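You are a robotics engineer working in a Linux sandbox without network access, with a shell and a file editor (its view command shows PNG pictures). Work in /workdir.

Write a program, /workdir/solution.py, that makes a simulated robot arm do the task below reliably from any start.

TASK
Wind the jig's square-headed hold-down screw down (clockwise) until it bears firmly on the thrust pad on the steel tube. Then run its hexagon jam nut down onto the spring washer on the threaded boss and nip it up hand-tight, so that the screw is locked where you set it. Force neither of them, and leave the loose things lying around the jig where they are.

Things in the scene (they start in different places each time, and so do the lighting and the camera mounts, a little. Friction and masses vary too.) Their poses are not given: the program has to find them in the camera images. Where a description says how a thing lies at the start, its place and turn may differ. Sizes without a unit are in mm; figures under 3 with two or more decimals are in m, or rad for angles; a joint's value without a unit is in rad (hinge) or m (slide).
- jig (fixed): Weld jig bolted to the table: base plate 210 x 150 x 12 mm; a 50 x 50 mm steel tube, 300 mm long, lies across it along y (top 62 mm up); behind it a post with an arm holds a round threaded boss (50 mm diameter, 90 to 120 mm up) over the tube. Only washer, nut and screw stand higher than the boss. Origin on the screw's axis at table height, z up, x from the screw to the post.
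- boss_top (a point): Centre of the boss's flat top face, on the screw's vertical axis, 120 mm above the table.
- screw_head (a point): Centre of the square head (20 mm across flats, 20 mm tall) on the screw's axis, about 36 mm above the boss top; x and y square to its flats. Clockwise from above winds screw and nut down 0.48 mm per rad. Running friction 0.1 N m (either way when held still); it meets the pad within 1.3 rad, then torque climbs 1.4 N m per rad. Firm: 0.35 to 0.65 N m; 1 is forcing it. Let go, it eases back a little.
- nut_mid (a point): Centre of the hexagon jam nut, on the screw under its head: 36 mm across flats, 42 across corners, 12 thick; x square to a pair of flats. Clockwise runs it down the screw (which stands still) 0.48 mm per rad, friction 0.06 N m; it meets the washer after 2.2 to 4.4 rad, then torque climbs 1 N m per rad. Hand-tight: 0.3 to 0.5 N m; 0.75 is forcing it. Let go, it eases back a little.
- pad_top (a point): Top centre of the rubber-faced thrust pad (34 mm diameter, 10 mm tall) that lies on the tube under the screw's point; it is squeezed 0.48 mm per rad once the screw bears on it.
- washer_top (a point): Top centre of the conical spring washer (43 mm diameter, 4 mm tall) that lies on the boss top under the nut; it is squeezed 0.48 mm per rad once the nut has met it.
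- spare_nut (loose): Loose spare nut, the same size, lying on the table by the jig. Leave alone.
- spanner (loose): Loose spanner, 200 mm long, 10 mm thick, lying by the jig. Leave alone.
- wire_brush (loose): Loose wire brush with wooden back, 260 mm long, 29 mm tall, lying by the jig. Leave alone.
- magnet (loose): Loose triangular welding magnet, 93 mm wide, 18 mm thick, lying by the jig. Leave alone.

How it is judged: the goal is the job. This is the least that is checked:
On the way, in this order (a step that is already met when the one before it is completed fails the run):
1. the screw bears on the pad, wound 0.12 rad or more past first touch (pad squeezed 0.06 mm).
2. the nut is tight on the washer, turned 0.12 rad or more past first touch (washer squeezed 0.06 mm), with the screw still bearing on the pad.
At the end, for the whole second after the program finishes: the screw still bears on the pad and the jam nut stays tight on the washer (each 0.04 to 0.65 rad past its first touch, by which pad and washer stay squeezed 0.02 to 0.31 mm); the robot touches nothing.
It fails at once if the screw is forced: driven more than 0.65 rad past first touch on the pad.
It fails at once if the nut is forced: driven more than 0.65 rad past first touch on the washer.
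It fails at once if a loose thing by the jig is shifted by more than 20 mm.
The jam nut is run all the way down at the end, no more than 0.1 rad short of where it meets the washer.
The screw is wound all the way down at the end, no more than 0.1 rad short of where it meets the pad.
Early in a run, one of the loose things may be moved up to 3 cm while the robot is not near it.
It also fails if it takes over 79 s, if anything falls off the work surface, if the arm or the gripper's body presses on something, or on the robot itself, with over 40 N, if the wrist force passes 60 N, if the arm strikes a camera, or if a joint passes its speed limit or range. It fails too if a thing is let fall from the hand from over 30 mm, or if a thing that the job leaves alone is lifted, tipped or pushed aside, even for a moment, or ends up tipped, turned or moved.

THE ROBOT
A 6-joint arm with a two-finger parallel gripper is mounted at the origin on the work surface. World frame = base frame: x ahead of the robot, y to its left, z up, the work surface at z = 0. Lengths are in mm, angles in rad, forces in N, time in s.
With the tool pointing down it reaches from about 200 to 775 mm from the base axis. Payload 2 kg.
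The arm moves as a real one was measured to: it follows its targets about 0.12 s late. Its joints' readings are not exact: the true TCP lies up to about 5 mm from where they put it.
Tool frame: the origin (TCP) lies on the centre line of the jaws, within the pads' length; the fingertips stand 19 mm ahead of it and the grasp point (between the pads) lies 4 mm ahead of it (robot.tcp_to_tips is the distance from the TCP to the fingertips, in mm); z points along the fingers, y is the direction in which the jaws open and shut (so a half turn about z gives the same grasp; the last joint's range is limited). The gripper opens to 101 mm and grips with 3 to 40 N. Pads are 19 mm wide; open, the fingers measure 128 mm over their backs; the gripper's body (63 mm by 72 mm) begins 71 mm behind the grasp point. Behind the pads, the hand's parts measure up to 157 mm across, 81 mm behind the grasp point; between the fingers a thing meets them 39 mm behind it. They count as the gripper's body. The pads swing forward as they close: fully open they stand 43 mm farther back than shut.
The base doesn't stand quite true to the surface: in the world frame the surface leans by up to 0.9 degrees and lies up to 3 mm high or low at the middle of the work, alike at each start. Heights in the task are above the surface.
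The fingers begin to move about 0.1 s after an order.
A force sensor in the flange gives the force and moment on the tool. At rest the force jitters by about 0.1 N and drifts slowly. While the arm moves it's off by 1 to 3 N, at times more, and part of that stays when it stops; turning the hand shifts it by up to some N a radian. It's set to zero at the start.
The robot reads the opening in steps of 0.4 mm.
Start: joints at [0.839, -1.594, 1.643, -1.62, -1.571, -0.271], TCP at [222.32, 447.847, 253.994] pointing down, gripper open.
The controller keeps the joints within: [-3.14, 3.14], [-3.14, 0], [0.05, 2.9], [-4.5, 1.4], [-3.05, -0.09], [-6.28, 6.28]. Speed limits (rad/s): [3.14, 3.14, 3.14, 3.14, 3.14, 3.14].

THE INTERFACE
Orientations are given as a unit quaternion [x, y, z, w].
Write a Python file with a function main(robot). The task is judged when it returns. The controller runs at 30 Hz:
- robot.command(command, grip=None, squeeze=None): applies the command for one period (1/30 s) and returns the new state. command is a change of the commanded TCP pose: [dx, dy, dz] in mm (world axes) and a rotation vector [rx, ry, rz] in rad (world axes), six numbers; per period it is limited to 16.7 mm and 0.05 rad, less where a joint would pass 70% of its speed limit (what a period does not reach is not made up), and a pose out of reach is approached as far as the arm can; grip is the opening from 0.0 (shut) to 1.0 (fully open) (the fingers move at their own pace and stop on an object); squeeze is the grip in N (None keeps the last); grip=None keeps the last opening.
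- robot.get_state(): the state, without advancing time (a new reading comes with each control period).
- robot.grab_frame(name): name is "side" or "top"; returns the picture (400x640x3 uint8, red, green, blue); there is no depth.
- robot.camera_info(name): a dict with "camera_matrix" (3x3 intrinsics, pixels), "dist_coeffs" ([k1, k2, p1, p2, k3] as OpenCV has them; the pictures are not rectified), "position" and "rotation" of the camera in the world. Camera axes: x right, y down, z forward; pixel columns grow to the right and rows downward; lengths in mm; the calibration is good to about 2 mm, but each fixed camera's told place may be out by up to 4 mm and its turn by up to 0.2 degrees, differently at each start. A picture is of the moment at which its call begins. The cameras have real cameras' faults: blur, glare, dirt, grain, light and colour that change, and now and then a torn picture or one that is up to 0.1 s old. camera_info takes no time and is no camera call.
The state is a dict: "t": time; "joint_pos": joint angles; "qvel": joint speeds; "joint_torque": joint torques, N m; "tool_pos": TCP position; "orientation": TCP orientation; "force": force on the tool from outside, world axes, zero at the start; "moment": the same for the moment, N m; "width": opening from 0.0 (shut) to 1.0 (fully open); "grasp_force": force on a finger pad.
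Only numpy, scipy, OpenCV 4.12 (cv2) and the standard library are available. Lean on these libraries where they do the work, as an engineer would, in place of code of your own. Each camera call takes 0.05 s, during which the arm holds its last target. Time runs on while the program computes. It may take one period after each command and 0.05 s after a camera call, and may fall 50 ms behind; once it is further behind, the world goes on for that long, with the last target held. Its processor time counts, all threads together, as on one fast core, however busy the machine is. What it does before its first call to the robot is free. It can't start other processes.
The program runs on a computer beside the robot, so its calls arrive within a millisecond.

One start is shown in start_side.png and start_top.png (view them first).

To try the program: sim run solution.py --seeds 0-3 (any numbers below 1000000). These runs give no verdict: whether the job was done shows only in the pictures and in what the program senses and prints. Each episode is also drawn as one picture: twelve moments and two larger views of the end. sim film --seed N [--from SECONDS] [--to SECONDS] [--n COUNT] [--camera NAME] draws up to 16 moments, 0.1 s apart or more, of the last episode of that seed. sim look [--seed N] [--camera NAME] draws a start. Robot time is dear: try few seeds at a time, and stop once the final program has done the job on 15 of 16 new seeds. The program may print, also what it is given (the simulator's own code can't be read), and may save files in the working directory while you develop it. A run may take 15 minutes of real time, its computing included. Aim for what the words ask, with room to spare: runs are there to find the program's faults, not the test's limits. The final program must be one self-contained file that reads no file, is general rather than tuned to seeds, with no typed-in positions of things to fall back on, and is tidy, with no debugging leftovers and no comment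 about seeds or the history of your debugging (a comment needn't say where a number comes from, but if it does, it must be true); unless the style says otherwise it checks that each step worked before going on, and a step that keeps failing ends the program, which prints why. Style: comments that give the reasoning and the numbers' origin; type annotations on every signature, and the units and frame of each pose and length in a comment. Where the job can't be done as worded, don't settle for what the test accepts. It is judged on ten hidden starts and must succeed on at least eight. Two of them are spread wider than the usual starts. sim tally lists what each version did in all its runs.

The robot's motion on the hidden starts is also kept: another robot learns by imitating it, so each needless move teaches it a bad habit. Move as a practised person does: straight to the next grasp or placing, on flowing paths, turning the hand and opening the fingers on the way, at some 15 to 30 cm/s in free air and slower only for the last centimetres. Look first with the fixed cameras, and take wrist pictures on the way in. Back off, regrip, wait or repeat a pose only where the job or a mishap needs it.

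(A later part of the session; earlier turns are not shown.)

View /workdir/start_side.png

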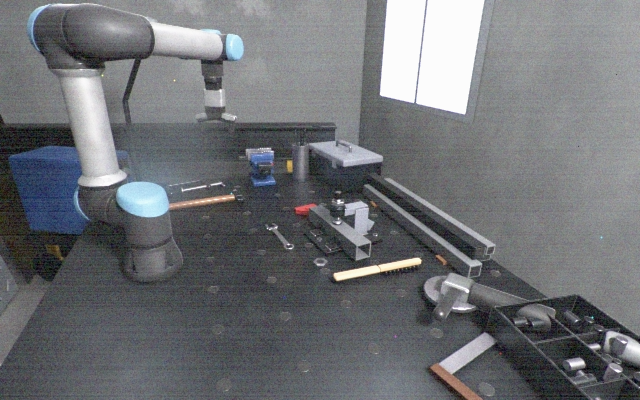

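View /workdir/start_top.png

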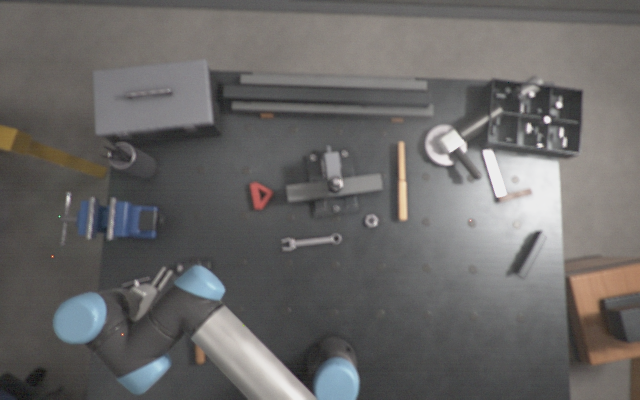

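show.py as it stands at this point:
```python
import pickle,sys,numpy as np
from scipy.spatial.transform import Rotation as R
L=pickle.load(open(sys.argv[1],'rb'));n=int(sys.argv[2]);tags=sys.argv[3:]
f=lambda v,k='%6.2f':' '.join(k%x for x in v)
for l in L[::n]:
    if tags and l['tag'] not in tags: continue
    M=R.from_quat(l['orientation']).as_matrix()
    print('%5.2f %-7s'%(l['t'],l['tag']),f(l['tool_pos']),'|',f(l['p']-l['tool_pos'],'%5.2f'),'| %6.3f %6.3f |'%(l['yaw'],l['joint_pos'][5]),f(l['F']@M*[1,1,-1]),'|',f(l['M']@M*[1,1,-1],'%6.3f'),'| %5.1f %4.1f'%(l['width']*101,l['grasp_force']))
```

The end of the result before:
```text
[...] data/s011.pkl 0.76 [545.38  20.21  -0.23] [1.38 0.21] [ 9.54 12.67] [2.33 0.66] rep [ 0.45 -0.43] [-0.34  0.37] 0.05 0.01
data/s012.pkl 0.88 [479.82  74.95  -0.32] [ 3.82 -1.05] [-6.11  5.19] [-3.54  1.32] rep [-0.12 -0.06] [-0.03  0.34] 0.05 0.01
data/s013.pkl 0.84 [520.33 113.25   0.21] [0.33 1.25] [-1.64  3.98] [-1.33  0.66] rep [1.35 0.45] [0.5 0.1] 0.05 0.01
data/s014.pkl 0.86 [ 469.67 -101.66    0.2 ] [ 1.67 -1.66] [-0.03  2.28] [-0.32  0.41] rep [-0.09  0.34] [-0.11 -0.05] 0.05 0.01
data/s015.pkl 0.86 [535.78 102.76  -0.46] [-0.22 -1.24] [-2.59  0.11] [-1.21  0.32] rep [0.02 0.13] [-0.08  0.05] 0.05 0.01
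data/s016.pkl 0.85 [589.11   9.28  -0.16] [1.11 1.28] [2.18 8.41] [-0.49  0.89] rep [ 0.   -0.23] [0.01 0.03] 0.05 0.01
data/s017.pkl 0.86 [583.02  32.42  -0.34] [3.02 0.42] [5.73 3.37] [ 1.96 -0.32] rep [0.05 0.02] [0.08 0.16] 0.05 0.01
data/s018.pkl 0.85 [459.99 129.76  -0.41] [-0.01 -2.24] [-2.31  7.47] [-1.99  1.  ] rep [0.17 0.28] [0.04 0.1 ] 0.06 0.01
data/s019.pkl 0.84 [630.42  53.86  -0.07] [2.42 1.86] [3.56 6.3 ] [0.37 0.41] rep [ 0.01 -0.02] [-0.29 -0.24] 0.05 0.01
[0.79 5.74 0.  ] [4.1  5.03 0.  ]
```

```bash
cd /workdir; cat > wrap.txt <<'E'

import pickle as _p, sys as _s, time as _t
_LOG=[]; _step=Hand.step; _main=main; _AX=[]
def _st(self,*a,**k):
    _step(self,*a,**k); f=_s._getframe(1); n=f.f_code.co_name
    if n in('glide','open_to'): n=f.f_back.f_code.co_name[:9]+'.'+n[0]
    _LOG.append(dict(self.state,p=self.target.copy(),yaw=self.yaw,tag=n,F=self.force,tau=self.torque,ax=_AX[0].at(0)[:2]))
Hand.step=_st
_ai=Axis.__init__
def _ai2(self,seen): _ai(self,seen); _AX.append(self)
Axis.__init__=_ai2
def main(robot):
    np.set_printoptions(precision=2,suppress=True)
    try: _main(robot)
    finally:
        if _LOG:
            _p.dump(_LOG,open('data/new_%d.pkl'%int(_t.time()*1000),'wb'))
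            print('seen',_LOG[0]['ax'],'felt-seen',_LOG[-1]['ax']-_LOG[0]['ax'])
E
cat > go.sh <<'E'
#!/bin/bash
cat solution.py wrap.txt $EXTRA > dev.py
for s in "$@"; do sim run dev.py --seeds $s | grep -v -e '^1 run' -e 'printed:'; f=$(ls data/new_* 2>/dev/null); [ -n "$f" ] && mv $f data/r$s.pkl; done; true
E
chmod +x go.sh
cat > show.py <<'E'
import pickle,sys,numpy as np
from scipy.spatial.transform import Rotation as R
L=pickle.load(open('data/r%s.pkl'%sys.argv[1],'rb'));n=int(sys.argv[2]);t0,t1=map(float,sys.argv[3:5])
f=lambda v,k='%6.2f':' '.join(k%x for x in v)
for l in L[::n]:
    if not t0<=l['t']<=t1: continue
    M=R.from_quat(l['orientation']).as_matrix()
    print('%5.2f %-11s'%(l['t'],l['tag']),f(l['tool_pos']),'| %6.3f %6.3f |'%(l['yaw'],l['joint_pos'][5]),f(l['F']@M*[1,1,-1],'%5.1f'),'| %6.3f'%l['tau'],'| %5.1f %4.1f |'%(l['width']*101,l['grasp_force']),f(np.r_[l['tool_pos'][:2]-L[-1]['ax'],0]@M[:,:2],'%5.1f'))
E
./go.sh 0 1; python show.py 1 2 2 99
```

```text
seed 0: ran (16.4 s)
  peaks (forces smoothed over 0.04 s; joint_speed as a share of its limit): {'wrist_N': 12.98, 'joint_speed': 0.37}
    screw: 0.48 N m after 1.21 rad
    nut: 0.38 N m after 4.55 rad
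    The screw is firm and its jam nut is hand-tight.
    seen [551.76 116.39] felt-seen [-0.65 -3.24]
seed 0 drawn, picture: /workdir/pics/film_22_0.png
seed 1: ran (15.5 s)
  peaks (forces smoothed over 0.04 s; joint_speed as a share of its limit): {'wrist_N': 11.85, 'joint_speed': 0.38}
    screw: 0.47 N m after 0.95 rad
    nut: 0.37 N m after 3.47 rad
    The screw is firm and its jam nut is hand-tight.
    seen [543.26  54.04] felt-seen [ 1.1  -7.41]
seed 1 drawn, picture: /workdir/pics/film_23_1.png
 2.00 reach_hea.g 415.02 212.02 254.01 |  0.584 -1.459 |  -0.3  -0.3  -0.3 |  0.016 |  58.1  0.0 | 173.9 -117.7
 2.07 reach_hea.g 427.14 197.15 254.04 |  0.617 -1.529 |  -0.4  -0.2  -0.5 |  0.009 |  58.1  0.0 | 161.7 -101.3
 2.13 reach_hea.g 439.18 182.33 254.03 |  0.650 -1.598 |  -0.6  -0.1  -0.5 |  0.017 |  58.1  0.0 | 148.6 -85.9
 2.20 reach_hea.g 451.13 167.67 254.00 |  0.682 -1.665 |  -0.4  -0.5  -1.2 |  0.010 |  58.1  0.0 | 134.9 -71.7
 2.27 reach_hea.g 462.89 153.20 253.98 |  0.713 -1.730 |  -0.4  -0.4   0.5 |  0.002 |  58.1  0.0 | 120.7 -58.6
 2.33 reach_hea.g 474.46 138.99 253.94 |  0.744 -1.792 |  -0.4  -0.3   0.2 |  0.008 |  58.1  0.0 | 106.0 -46.8
 2.40 reach_hea.g 485.74 125.14 253.87 |  0.774 -1.852 |  -0.4  -0.3   0.8 | -0.002 |  58.1  0.0 |  91.1 -36.2
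 2.47 reach_hea.g 496.72 111.63 253.76 |  0.802 -1.909 |  -0.4  -0.3  -0.2 | -0.003 |  58.1  0.0 |  76.0 -26.8
 2.53 reach_hea.g 507.29  98.58 253.49 |  0.830 -1.964 |  -0.6  -0.3  -0.1 |  0.014 |  58.1  0.0 |  61.0 -18.7
 2.60 reach_hea.g 517.52  86.01 253.06 |  0.856 -2.015 |  -0.6  -0.4   0.0 | -0.002 |  58.1  0.0 |  46.2 -11.7
 2.67 reach_hea.g 527.28  74.06 251.94 |  0.880 -2.063 |  -0.6  -0.4   1.5 | -0.001 |  58.1  0.0 |  31.8  -5.8
 2.73 reach_hea.g 535.86  63.67 247.97 |  0.903 -2.106 |  -1.1  -0.1   1.8 | -0.003 |  58.1  0.0 |  19.0  -1.1
 2.80 reach_hea.g 540.68  57.54 238.88 |  0.925 -2.140 |  -1.0  -0.3   1.4 | -0.015 |  58.1  0.0 |  11.5   1.2
 2.87 reach_hea.g 542.52  55.13 227.50 |  0.944 -2.167 |  -0.7  -0.5   0.3 | -0.005 |  58.1  0.0 |   8.5   2.0
 2.93 reach_hea.g 543.06  54.32 216.19 |  0.961 -2.189 |  -0.5  -0.4   1.0 | -0.005 |  58.1  0.0 |   7.4   2.3
 3.00 reach_hea.g 543.23  54.13 205.58 |  0.977 -2.208 |  -0.4  -0.4  -0.3 | -0.013 |  58.1  0.0 |   7.2   2.5
 3.07 reach_hea.g 543.24  54.05 196.01 |  0.990 -2.225 |  -0.4  -0.4   0.0 | -0.019 |  58.1  0.0 |   7.0   2.6
 3.13 reach_hea.g 543.26  54.02 187.68 |  1.001 -2.239 |  -0.5  -0.5   0.5 | -0.011 |  58.1  0.0 |   7.0   2.7
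 3.20 reach_hea.g 543.22  54.05 180.64 |  1.009 -2.252 |  -0.3  -0.7  -0.3 | -0.020 |  58.1  0.0 |   7.0   2.8
 3.27 reach_hea.g 543.19  54.04 175.01 |  1.015 -2.261 |  -0.4  -0.6  -0.4 | -0.020 |  58.1  0.0 |   6.9   2.8
 3.33 reach_hea.g 543.20  54.04 170.83 |  1.017 -2.269 |  -0.5  -0.5  -0.6 | -0.015 |  58.1  0.0 |   6.9   2.9
 3.40 grip        543.16  54.06 168.21 |  1.018 -2.273 |   0.0   0.1   0.9 |  0.005 |  58.1  0.0 |   6.9   2.9
 3.47 grip        543.18  54.09 167.01 |  1.018 -2.276 |   0.0   0.0   0.8 | -0.006 |  58.1  0.0 |   7.0   2.9
 3.53 grip        543.22  54.02 166.64 |  1.018 -2.276 |  -0.1  -0.0   0.2 | -0.008 |  51.1  0.0 |   6.9   2.9
 3.60 grip        543.24  54.04 166.52 |  1.018 -2.277 |  -0.0  -0.1   0.0 | -0.012 |  42.5  0.0 |   6.9   3.0
 3.67 grip        543.23  54.02 166.48 |  1.018 -2.277 |  -0.1  -0.1   0.2 | -0.009 |  33.9  0.0 |   6.9   3.0
 3.73 grip        543.07  53.86 166.46 |  1.018 -2.277 |   0.7 -10.6   7.9 | -0.053 |  26.1  4.7 |   6.8   2.7
 3.80 grip        542.82  53.62 166.60 |  1.018 -2.277 |   0.8  -8.1   5.8 | -0.074 |  26.1  3.7 |   6.8   2.4
 3.87 grip        542.56  53.50 166.65 |  1.018 -2.277 |   0.6  -8.0   5.7 | -0.067 |  25.3  3.6 |   6.8   2.1
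 3.93 grip        542.27  53.29 166.74 |  1.018 -2.277 |   0.5  -8.0   6.4 | -0.069 |  24.6  3.6 |   6.8   1.8
 4.00 grip        541.96  53.11 166.84 |  1.018 -2.278 |   0.3  -7.9   6.5 | -0.070 |  24.2  3.6 |   6.8   1.4
 4.07 grip        541.65  52.89 166.97 |  1.018 -2.278 |   0.3  -7.9   6.7 | -0.064 |  23.4  3.6 |   6.7   1.0
 4.13 grip        541.30  52.72 167.04 |  1.018 -2.279 |   0.3  -7.9   6.4 | -0.067 |  22.6  3.6 |   6.8   0.6
 4.20 grip        541.05  52.58 167.14 |  1.018 -2.279 |   0.0  -5.5   5.1 | -0.051 |  22.2  3.8 |   6.8   0.3
 4.27 grip        540.86  52.51 167.17 |  1.018 -2.280 |  -0.4  -3.3   3.8 | -0.040 |  22.2  4.0 |   6.8   0.1
 4.33 grip        540.73  52.40 167.23 |  1.018 -2.280 |  -0.6  -1.7   2.7 | -0.019 |  22.2  4.1 |   6.8  -0.0
 4.40 grip        540.64  52.38 167.30 |  1.018 -2.280 |  -0.7  -0.6   2.0 | -0.006 |  22.2  4.2 |   6.9  -0.1
 4.47 grip        540.89  52.31 167.85 |  1.018 -2.280 |   1.3  -2.2   7.5 | -0.038 |  19.5 17.1 |   6.7   0.1
 4.53 grip        540.79  52.31 167.90 |  1.018 -2.281 |   0.4  -0.4   7.4 | -0.091 |  19.5 21.6 |   6.7  -0.0
 4.60 grip        540.75  52.32 167.97 |  1.018 -2.281 |   0.3  -0.0   7.2 | -0.113 |  19.1 30.0 |   6.7  -0.0
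 4.67 wind        540.72  52.33 168.02 |  1.013 -2.280 |  -0.0   0.5   6.8 | -0.113 |  18.7 34.2 |   6.8  -0.1
 4.73 wind        540.73  52.36 168.05 |  0.991 -2.277 |  -0.3   1.0   5.8 | -0.061 |  18.7 33.5 |   6.8  -0.1
 4.80 wind        540.75  52.39 168.08 |  0.951 -2.263 |  -0.6   1.9   5.2 |  0.121 |  18.7 32.5 |   6.8  -0.1
 4.87 wind        540.85  52.45 168.12 |  0.898 -2.233 |  -0.6   3.5   3.9 |  0.128 |  18.7 32.6 |   6.8  -0.2
 4.93 wind        540.99  52.60 168.07 |  0.845 -2.189 |  -0.6   5.5   2.0 |  0.156 |  18.7 33.4 |   6.9  -0.3
 5.00 wind        541.24  52.70 168.09 |  0.791 -2.139 |  -0.3   7.0   1.5 |  0.167 |  18.7 33.4 |   6.8  -0.4
 5.07 wind        541.55  52.81 168.10 |  0.738 -2.087 |  -0.0   7.8   0.5 |  0.182 |  18.7 33.4 |   6.8  -0.4
 5.13 wind        541.87  52.94 168.05 |  0.685 -2.034 |   0.2   8.0   0.7 |  0.192 |  18.7 33.4 |   6.8  -0.4
 5.20 wind        542.19  53.05 167.98 |  0.632 -1.981 |   0.4   8.0   0.2 |  0.199 |  18.7 33.4 |   6.8  -0.4
 5.27 wind        542.56  53.18 168.01 |  0.583 -1.927 |   0.5   7.8  -0.5 |  0.216 |  18.7 33.4 |   6.8  -0.4
 5.33 wind        542.96  53.24 167.99 |  0.533 -1.876 |   0.6   7.5   0.2 |  0.204 |  18.7 33.4 |   6.8  -0.4
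 5.40 wind        543.27  53.32 167.92 |  0.482 -1.826 |   0.8   7.2   0.6 |  0.200 |  18.7 33.4 |   6.8  -0.4
 5.47 wind        543.64  53.34 167.94 |  0.430 -1.775 |   0.6   7.0   0.4 |  0.205 |  18.7 33.4 |   6.7  -0.4
 5.53 wind        543.99  53.36 167.93 |  0.379 -1.723 |   0.6   6.8   0.5 |  0.199 |  18.7 33.4 |   6.7  -0.3
 5.60 wind        544.35  53.37 167.92 |  0.327 -1.672 |   0.5   7.0  -0.2 |  0.215 |  18.7 33.3 |   6.7  -0.3
 5.67 wind        544.68  53.34 167.85 |  0.279 -1.620 |   0.6   7.0  -0.1 |  0.209 |  18.7 33.3 |   6.7  -0.4
 5.73 wind        545.03  53.31 167.84 |  0.228 -1.570 |   0.5   6.9   0.6 |  0.213 |  18.7 33.3 |   6.7  -0.3
 5.80 wind        545.33  53.35 167.84 |  0.198 -1.521 |   0.5   6.2   0.6 |  0.421 |  18.7 34.2 |   6.8  -0.4
 5.87 wind        545.64  53.27 167.82 |  0.193 -1.483 |   0.3   5.2   1.4 |  0.384 |  18.7 34.3 |   6.8  -0.3
 5.93 wind        545.87  53.23 167.83 |  0.172 -1.463 |   0.0   3.9   2.2 |  0.385 |  18.7 34.5 |   6.8  -0.2
 6.00 wind        546.00  53.19 167.80 |  0.153 -1.445 |  -0.1   3.0   3.0 |  0.393 |  18.7 34.5 |   6.8  -0.2
 6.07 wind        546.17  53.15 167.82 |  0.136 -1.425 |  -0.3   2.5   3.1 |  0.403 |  18.7 34.5 |   6.8  -0.2
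 6.13 wind        546.31  53.09 167.82 |  0.122 -1.407 |  -0.4   2.4   2.2 |  0.439 |  18.7 34.4 |   6.8  -0.1
 6.20 wind        546.41  53.02 167.84 |  0.115 -1.392 |  -0.4   2.4   2.5 |  0.446 |  18.7 34.4 |   6.7  -0.1
 6.27 wind        546.52  52.97 167.84 |  0.107 -1.381 |  -0.4   2.1   2.3 |  0.456 |  18.7 34.3 |   6.7  -0.1
 6.33 wind        546.58  52.94 167.81 |  0.101 -1.373 |  -0.4   1.9   1.9 |  0.461 |  18.7 34.3 |   6.7  -0.1
 6.40 wind        546.65  52.90 167.81 |  0.095 -1.366 |  -0.3   1.5   2.5 |  0.468 |  18.7 34.3 |   6.7  -0.0
 6.47 wind        546.67  52.90 167.81 |  0.090 -1.359 |  -0.3   1.2   1.9 |  0.468 |  18.7 34.3 |   6.7  -0.1
 6.53 wind        546.71  52.85 167.80 |  0.083 -1.354 |  -0.2   1.0   1.9 |  0.456 |  18.7 34.2 |   6.7  -0.0
 6.60 wind        546.76  52.82 167.81 |  0.077 -1.348 |  -0.2   1.0   1.7 |  0.474 |  18.7 34.2 |   6.6  -0.0
 6.67 wind        546.82  52.82 167.85 |  0.074 -1.341 |  -0.2   1.0   2.4 |  0.474 |  18.7 33.9 |   6.7  -0.0
 6.73 reach_nut.o 546.86  52.76 167.87 |  0.072 -1.337 |  -0.1   1.0   1.9 |  0.475 |  18.7 33.9 |   6.6   0.0
 6.80 reach_nut.o 546.87  52.75 167.85 |  0.072 -1.334 |  -0.1   0.9   1.4 |  0.478 |  18.7 33.9 |   6.6   0.0
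 6.87 reach_nut.o 546.77  52.87 167.71 |  0.072 -1.332 |   0.6   0.0   0.5 |  0.033 |  25.7  0.0 |   6.7  -0.1
 6.93 reach_nut   546.77  52.84 167.70 |  0.072 -1.332 |   0.6   0.1   0.3 |  0.038 |  27.7  0.0 |   6.7  -0.1
 7.00 reach_nut   546.23  52.29 167.71 |  0.072 -1.333 |   0.7   0.1   0.6 |  0.029 |  27.7  0.0 |   5.9  -0.4
 7.07 reach_nut   545.14  50.86 167.71 |  0.072 -1.336 |   0.0  -0.2  -0.1 | -0.011 |  27.7  0.0 |   4.2  -0.9
 7.13 reach_nut   544.56  49.09 167.48 |  0.072 -1.339 |  -0.1   0.1   0.7 | -0.012 |  27.7  0.0 |   2.4  -0.8
 7.20 reach_nut   544.35  47.56 166.93 |  0.072 -1.342 |  -0.1   0.0  -0.2 | -0.009 |  27.7  0.0 |   0.9  -0.4
 7.27 reach_nut   544.30  46.88 166.20 |  0.072 -1.343 |  -0.0   0.0  -0.0 | -0.011 |  27.7  0.0 |   0.2  -0.1
 7.33 reach_nut   544.27  46.71 165.42 |  0.072 -1.344 |  -0.0   0.1   0.3 | -0.007 |  27.7  0.0 |   0.0  -0.1
 7.40 reach_nut   544.24  46.69 164.57 |  0.072 -1.344 |   0.1  -0.0   0.3 | -0.008 |  27.7  0.0 |   0.0  -0.1
 7.47 reach_nut   544.26  46.63 163.84 |  0.072 -1.344 |  -0.0   0.0   0.4 | -0.002 |  27.7  0.0 |  -0.0  -0.1
 7.53 reach_nut   544.25  46.67 163.01 |  0.072 -1.344 |   0.0   0.1  -0.0 |  0.005 |  27.7  0.0 |  -0.0  -0.1
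 7.60 reach_nut   544.25  46.66 162.18 |  0.072 -1.344 |  -0.1   0.0   0.2 | -0.002 |  27.7  0.0 |  -0.0  -0.1
 7.67 reach_nut   544.27  46.64 161.43 |  0.072 -1.344 |   0.0  -0.0   0.2 | -0.013 |  27.7  0.0 |  -0.0  -0.1
 7.73 reach_nut   544.24  46.65 160.58 |  0.072 -1.344 |  -0.0  -0.0   0.7 | -0.013 |  27.7  0.0 |  -0.0  -0.1
 7.80 reach_nut   544.28  46.63 159.86 |  0.072 -1.344 |  -0.0   0.0   1.2 | -0.010 |  27.7  0.0 |  -0.0  -0.1
 7.87 reach_nut   544.23  46.64 158.97 |  0.072 -1.344 |  -0.0  -0.0   0.5 | -0.009 |  27.7  0.0 |  -0.0  -0.1
 7.93 reach_nut   544.23  46.65 158.22 |  0.072 -1.344 |   0.0  -0.0   0.6 | -0.015 |  27.7  0.0 |  -0.0  -0.1
 8.00 reach_nut   544.31  46.59 157.46 |  0.072 -1.344 |  -0.3   0.1   5.0 | -0.021 |  27.7  2.1 |  -0.0  -0.0
 8.07 reach_nut.o 544.50  46.59 157.20 |  0.072 -1.344 |  -1.5  -3.2  12.8 | -0.034 |  27.7  6.1 |   0.0   0.1
 8.13 reach_nut.o 544.45  46.63 157.01 |  0.072 -1.344 |  -0.1  -2.8   4.3 | -0.021 |  30.8  1.5 |   0.0   0.1
 8.20 reach_nut.o 544.24  46.69 156.33 |  0.072 -1.344 |  -0.1  -0.0   0.5 | -0.011 |  39.0  0.0 |   0.0  -0.1
 8.27 reach_nut.o 544.24  46.67 156.14 |  0.072 -1.344 |  -0.0  -0.0   0.4 | -0.005 |  47.6  0.0 |  -0.0  -0.1
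 8.33 reach_nut.g 544.26  46.67 156.10 |  0.072 -1.344 |   0.0  -0.0   0.7 | -0.014 |  51.8  0.0 |   0.0  -0.1
 8.40 reach_nut.g 544.27  46.63 155.75 |  0.072 -1.344 |  -0.0  -0.0   0.9 | -0.011 |  51.8  0.0 |  -0.0  -0.1
 8.47 reach_nut.g 544.29  46.63 154.74 |  0.072 -1.344 |  -0.0   0.0   0.6 |  0.000 |  51.8  0.0 |  -0.0  -0.1
 8.53 reach_nut.g 544.28  46.63 153.14 |  0.072 -1.344 |   0.0   0.1   0.5 |  0.002 |  51.8  0.0 |  -0.0  -0.1
 8.60 reach_nut.g 544.29  46.66 151.24 |  0.072 -1.344 |  -0.0   0.1   0.1 | -0.006 |  51.8  0.0 |   0.0  -0.1
 8.67 reach_nut.g 544.24  46.68 149.34 |  0.072 -1.344 |   0.0   0.1   0.2 | -0.003 |  51.8  0.0 |   0.0  -0.1
 8.73 grip        544.20  46.66 147.90 |  0.072 -1.344 |  -0.0  -0.1  -0.6 | -0.004 |  51.8  0.0 |  -0.0  -0.2
 8.80 grip        544.19  46.64 147.20 |  0.072 -1.344 |  -0.0  -0.0  -0.4 |  0.006 |  51.8  0.0 |  -0.1  -0.2
 8.87 grip        544.22  46.64 146.96 |  0.072 -1.344 |  -0.0   0.0   0.2 |  0.004 |  44.8  0.0 |  -0.0  -0.1
 8.93 grip        544.29  46.67 146.97 |  0.072 -1.344 |  -0.3  -1.3   2.9 |  0.025 |  39.0  6.4 |   0.0  -0.1
 9.00 grip        544.26  46.68 147.02 |  0.072 -1.344 |  -0.2  -0.8   2.1 |  0.036 |  39.0  6.3 |   0.0  -0.1
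 9.07 grip        544.25  46.65 147.08 |  0.072 -1.344 |  -0.3  -1.1   2.8 |  0.035 |  38.6 10.6 |  -0.0  -0.1
 9.13 grip        544.25  46.67 147.18 |  0.072 -1.344 |  -0.4  -1.3   4.0 |  0.022 |  38.2 19.5 |   0.0  -0.1
 9.20 grip        544.25  46.68 147.30 |  0.072 -1.344 |  -0.4  -1.4   5.0 |  0.036 |  37.4 28.5 |   0.0  -0.1
 9.27 grip        544.24  46.70 147.42 |  0.072 -1.344 |  -0.4  -1.3   5.5 |  0.057 |  37.0 37.6 |   0.0  -0.1
 9.33 wind        544.17  46.66 147.42 |  0.058 -1.343 |  -0.1  -0.4   4.6 |  0.063 |  37.0 37.5 |  -0.0  -0.2
 9.40 wind        544.15  46.69 147.46 |  0.027 -1.335 |   0.1   0.3   3.0 |  0.068 |  37.0 37.4 |  -0.0  -0.2
 9.47 wind        544.15  46.68 147.48 | -0.022 -1.313 |   0.3   0.6   2.5 |  0.065 |  37.0 37.4 |  -0.0  -0.2
 9.53 wind        544.13  46.67 147.46 | -0.088 -1.275 |   0.4   0.9   2.3 |  0.076 |  37.0 37.4 |  -0.1  -0.2
 9.60 wind        544.15  46.69 147.45 | -0.168 -1.219 |   0.4   0.8   2.4 |  0.082 |  37.0 37.4 |  -0.0  -0.2
 9.67 wind        544.17  46.71 147.43 | -0.248 -1.150 |   0.5   0.6   1.7 |  0.077 |  37.0 37.4 |  -0.0  -0.2
 9.73 wind        544.19  46.72 147.41 | -0.326 -1.074 |   0.5   0.6   2.4 |  0.082 |  37.0 37.4 |  -0.0  -0.2
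 9.80 wind        544.22  46.70 147.37 | -0.404 -0.996 |   0.6   0.5   2.7 |  0.067 |  37.0 37.4 |  -0.0  -0.2
 9.87 wind        544.22  46.70 147.35 | -0.484 -0.918 |   0.4   0.4   1.3 |  0.063 |  37.0 37.3 |  -0.0  -0.1
 9.93 wind        544.22  46.70 147.28 | -0.564 -0.839 |   0.4   0.3   1.1 |  0.062 |  37.0 37.3 |  -0.1  -0.1
10.00 wind        544.27  46.70 147.28 | -0.644 -0.760 |   0.4   0.3   1.0 |  0.051 |  37.0 37.3 |  -0.0  -0.1
10.07 wind        544.28  46.69 147.26 | -0.724 -0.680 |   0.4   0.2   1.0 |  0.050 |  37.0 37.3 |  -0.0  -0.1
10.13 wind        544.28  46.71 147.22 | -0.804 -0.600 |   0.4   0.1   1.7 |  0.038 |  37.0 37.3 |  -0.0  -0.1
10.20 wind        544.30  46.72 147.17 | -0.884 -0.520 |   0.4   0.2   1.3 |  0.028 |  37.0 37.3 |  -0.0  -0.1
10.27 wind        544.32  46.69 147.17 | -0.964 -0.440 |   0.4   0.1   1.5 |  0.021 |  37.0 37.3 |  -0.0  -0.1
10.33 wind        544.35  46.70 147.13 | -1.044 -0.360 |   0.4   0.1   0.5 |  0.018 |  37.0 37.3 |   0.0  -0.1
10.40 wind        544.34  46.66 147.07 | -1.124 -0.280 |   0.5   0.2   0.6 |  0.001 |  37.0 37.3 |  -0.0  -0.0
10.47 wind        544.35  46.67 147.03 | -1.204 -0.200 |   0.5   0.2   0.7 |  0.004 |  37.0 37.3 |  -0.0  -0.0
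10.53 wind        544.36  46.69 146.99 | -1.284 -0.120 |   0.6   0.1  -0.1 | -0.004 |  37.0 37.3 |   0.0  -0.1
10.60 wind        544.37  46.64 146.93 | -1.364 -0.040 |   0.3   0.2  -0.0 | -0.016 |  37.0 37.3 |   0.0  -0.0
10.67 wind        544.39  46.64 146.91 | -1.444  0.040 |   0.5   0.2   0.8 | -0.037 |  37.0 37.3 |   0.0  -0.0
10.73 wind        544.40  46.63 146.88 | -1.524  0.120 |   0.4   0.2   0.6 | -0.043 |  37.0 37.3 |   0.0  -0.0
10.80 wind        544.40  46.61 146.86 | -1.604  0.200 |   0.5   0.3   0.6 | -0.062 |  37.0 37.3 |   0.1   0.0
10.87 wind        544.45  46.60 146.82 | -1.684  0.280 |   0.6   0.4   1.0 | -0.062 |  37.0 37.3 |   0.1  -0.0
10.93 wind        544.45  46.52 146.80 | -1.764  0.360 |   0.5   0.4   0.8 | -0.073 |  37.0 37.3 |   0.1   0.0
11.00 wind        544.47  46.49 146.76 | -1.844  0.440 |   0.6   0.3   0.4 | -0.070 |  37.0 37.2 |   0.2   0.0
11.07 wind        544.48  46.50 146.73 | -1.924  0.520 |   0.7   0.3   0.7 | -0.081 |  37.0 37.2 |   0.2   0.0
11.13 wind        544.50  46.46 146.67 | -2.004  0.600 |   0.7   0.3  -0.0 | -0.100 |  37.0 37.2 |   0.2   0.0
11.20 wind        544.48  46.45 146.67 | -2.084  0.680 |   0.7   0.3   0.7 | -0.110 |  37.0 37.2 |   0.2   0.0
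11.27 wind        544.47  46.42 146.59 | -2.164  0.760 |   0.6   0.3   0.1 | -0.112 |  37.0 37.2 |   0.2   0.0
11.33 wind        544.48  46.41 146.57 | -2.244  0.840 |   0.7   0.4   0.9 | -0.113 |  37.0 37.2 |   0.2   0.0
11.40 wind        544.48  46.37 146.52 | -2.324  0.920 |   0.6   0.3   0.1 | -0.120 |  37.0 37.2 |   0.3   0.0
11.47 wind        544.48  46.33 146.49 | -2.404  1.000 |   0.5   0.3  -0.0 | -0.123 |  37.0 37.2 |   0.3   0.0
11.53 wind        544.49  46.31 146.46 | -2.484  1.080 |   0.5   0.3   0.4 | -0.133 |  37.0 37.2 |   0.3  -0.0
11.60 wind        544.47  46.31 146.40 | -2.564  1.160 |   0.7   0.2   0.0 | -0.141 |  37.0 37.2 |   0.3  -0.0
11.67 wind        544.47  46.30 146.38 | -2.644  1.240 |   0.5   0.2  -0.1 | -0.140 |  37.0 37.2 |   0.3  -0.1
11.73 wind        544.45  46.27 146.32 | -2.724  1.319 |   0.6   0.4  -0.1 | -0.145 |  37.0 37.2 |   0.4  -0.1
11.80 wind        544.43  46.21 146.29 | -2.804  1.399 |   0.7   0.5   0.9 |  0.022 |  37.0 38.2 |   0.4  -0.1
11.87 wind        544.44  46.21 146.29 | -2.877  1.479 |   0.7   0.7   1.5 |  0.124 |  37.0 38.3 |   0.4  -0.1
11.93 wind        544.40  46.22 146.29 | -2.938  1.555 |   0.7   0.8   2.2 |  0.141 |  37.0 38.4 |   0.4  -0.1
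12.00 wind        544.37  46.17 146.29 | -2.995  1.622 |   0.7   0.7   0.9 |  0.179 |  37.0 38.5 |   0.4  -0.1
12.07 wind        544.36  46.19 146.28 | -3.042  1.682 |   0.7   0.5   1.6 |  0.197 |  37.0 38.6 |   0.4  -0.1
12.13 wind        544.32  46.18 146.26 | -3.089  1.735 |   0.6   0.3   1.1 |  0.207 |  37.0 38.7 |   0.4  -0.1
12.20 wind        544.33  46.12 146.29 | -3.132  1.784 |   0.6   0.2   1.6 |  0.225 |  37.0 38.7 |   0.5  -0.2
12.27 wind        544.30  46.12 146.31 | -3.171  1.829 |   0.5   0.2   1.4 |  0.244 |  37.0 38.8 |   0.5  -0.2
12.33 wind        544.29  46.13 146.28 | -3.204  1.870 |   0.3   0.3   1.6 |  0.276 |  37.0 38.9 |   0.5  -0.2
12.40 wind        544.26  46.11 146.29 | -3.228  1.906 |   0.2   0.2   1.8 |  0.288 |  37.0 38.9 |   0.5  -0.2
12.47 wind        544.24  46.10 146.26 | -3.254  1.936 |   0.3   0.1   2.2 |  0.294 |  37.0 38.9 |   0.5  -0.2
12.53 wind        544.25  46.08 146.26 | -3.278  1.962 |   0.2   0.0   1.8 |  0.306 |  37.0 39.0 |   0.5  -0.2
12.60 wind        544.22  46.10 146.29 | -3.298  1.987 |   0.2  -0.1   1.6 |  0.311 |  37.0 39.0 |   0.5  -0.2
12.67 wind        544.21  46.10 146.32 | -3.318  2.010 |   0.2  -0.1   2.0 |  0.320 |  37.0 39.0 |   0.5  -0.2
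12.73 wind        544.20  46.09 146.29 | -3.335  2.031 |   0.0  -0.0   1.6 |  0.338 |  37.0 39.0 |   0.5  -0.2
12.80 wind        544.21  46.13 146.33 | -3.347  2.049 |   0.0  -0.1   0.6 |  0.344 |  37.0 39.0 |   0.5  -0.2
12.87 wind        544.22  46.10 146.32 | -3.359  2.063 |   0.1  -0.1   0.4 |  0.352 |  37.0 39.0 |   0.5  -0.2
12.93 wind        544.21  46.10 146.34 | -3.370  2.076 |   0.1  -0.0   0.5 |  0.351 |  37.0 39.1 |   0.5  -0.2
13.00 wind        544.19  46.12 146.30 | -3.380  2.088 |   0.0   0.1   0.9 |  0.370 |  37.0 39.1 |   0.5  -0.2
13.07 wind        544.21  46.11 146.33 | -3.384  2.099 |   0.1   0.0   0.9 |  0.371 |  37.0 39.1 |   0.5  -0.2
13.13 wind        544.20  46.09 146.35 | -3.392  2.106 |  -0.0   0.1   1.1 |  0.366 |  37.0 39.1 |   0.5  -0.2
13.20 wind        544.17  46.15 146.32 | -3.399  2.113 |  -0.0  -0.1   0.9 |  0.384 |  37.0 39.1 |   0.5  -0.2
13.27 wind        544.18  46.10 146.31 | -3.402  2.120 |   0.0  -0.1   0.5 |  0.372 |  37.0 39.1 |   0.5  -0.2
13.33 withdraw.o  544.18  46.10 146.32 | -3.402  2.124 |   0.0  -0.0   0.6 |  0.373 |  37.0 39.1 |   0.5  -0.2
13.40 withdraw.o  544.05  46.14 146.13 | -3.402  2.126 |   1.6   0.1  -1.4 |  0.096 |  40.1  0.5 |   0.6  -0.1
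13.47 withdraw.o  544.19  45.92 146.23 | -3.402  2.128 |   0.5  -1.1   0.8 | -0.226 |  48.7  0.0 |   0.6  -0.3
13.53 withdraw.g  544.18  45.90 146.42 | -3.402  2.128 |   0.5  -1.2   0.2 | -0.227 |  51.8  0.0 |   0.7  -0.3
13.60 withdraw.g  544.06  45.90 147.88 | -3.402  2.128 |   0.4  -1.2  -1.1 | -0.221 |  51.8  0.0 |   0.7  -0.3
13.67 withdraw.g  544.02  45.88 152.68 | -3.402  2.128 |   0.6  -1.1  -1.4 | -0.221 |  51.8  0.0 |   0.8  -0.2
13.73 withdraw.g  544.07  45.90 160.87 | -3.402  2.128 |   0.5  -1.3  -1.5 | -0.224 |  51.8  0.0 |   0.7  -0.3
13.80 withdraw.g  544.22  45.85 171.76 | -3.402  2.128 |   0.4  -1.1  -1.3 | -0.216 |  51.8  0.0 |   0.7  -0.4
13.87 withdraw.g  544.35  45.84 184.03 | -3.402  2.128 |   0.4  -1.2  -1.3 | -0.232 |  51.8  0.0 |   0.6  -0.5
13.93 withdraw.g  544.44  45.84 196.49 | -3.402  2.128 |   0.4  -1.2  -0.4 | -0.230 |  51.8  0.0 |   0.5  -0.6
14.00 withdraw.g  544.51  45.81 207.89 | -3.402  2.128 |   0.4  -1.2   0.0 | -0.227 |  51.8  0.0 |   0.5  -0.7
14.07 withdraw.g  544.54  45.83 216.84 | -3.402  2.128 |   0.3  -1.2   0.5 | -0.218 |  51.8  0.0 |   0.5  -0.7
14.13 withdraw    544.54  45.85 222.19 | -3.402  2.128 |   0.4  -1.2   0.2 | -0.216 |  51.8  0.0 |   0.5  -0.7
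14.20 withdraw    544.42  45.85 224.18 | -3.402  2.128 |   0.5  -1.1  -0.0 | -0.228 |  51.8  0.0 |   0.5  -0.6
```

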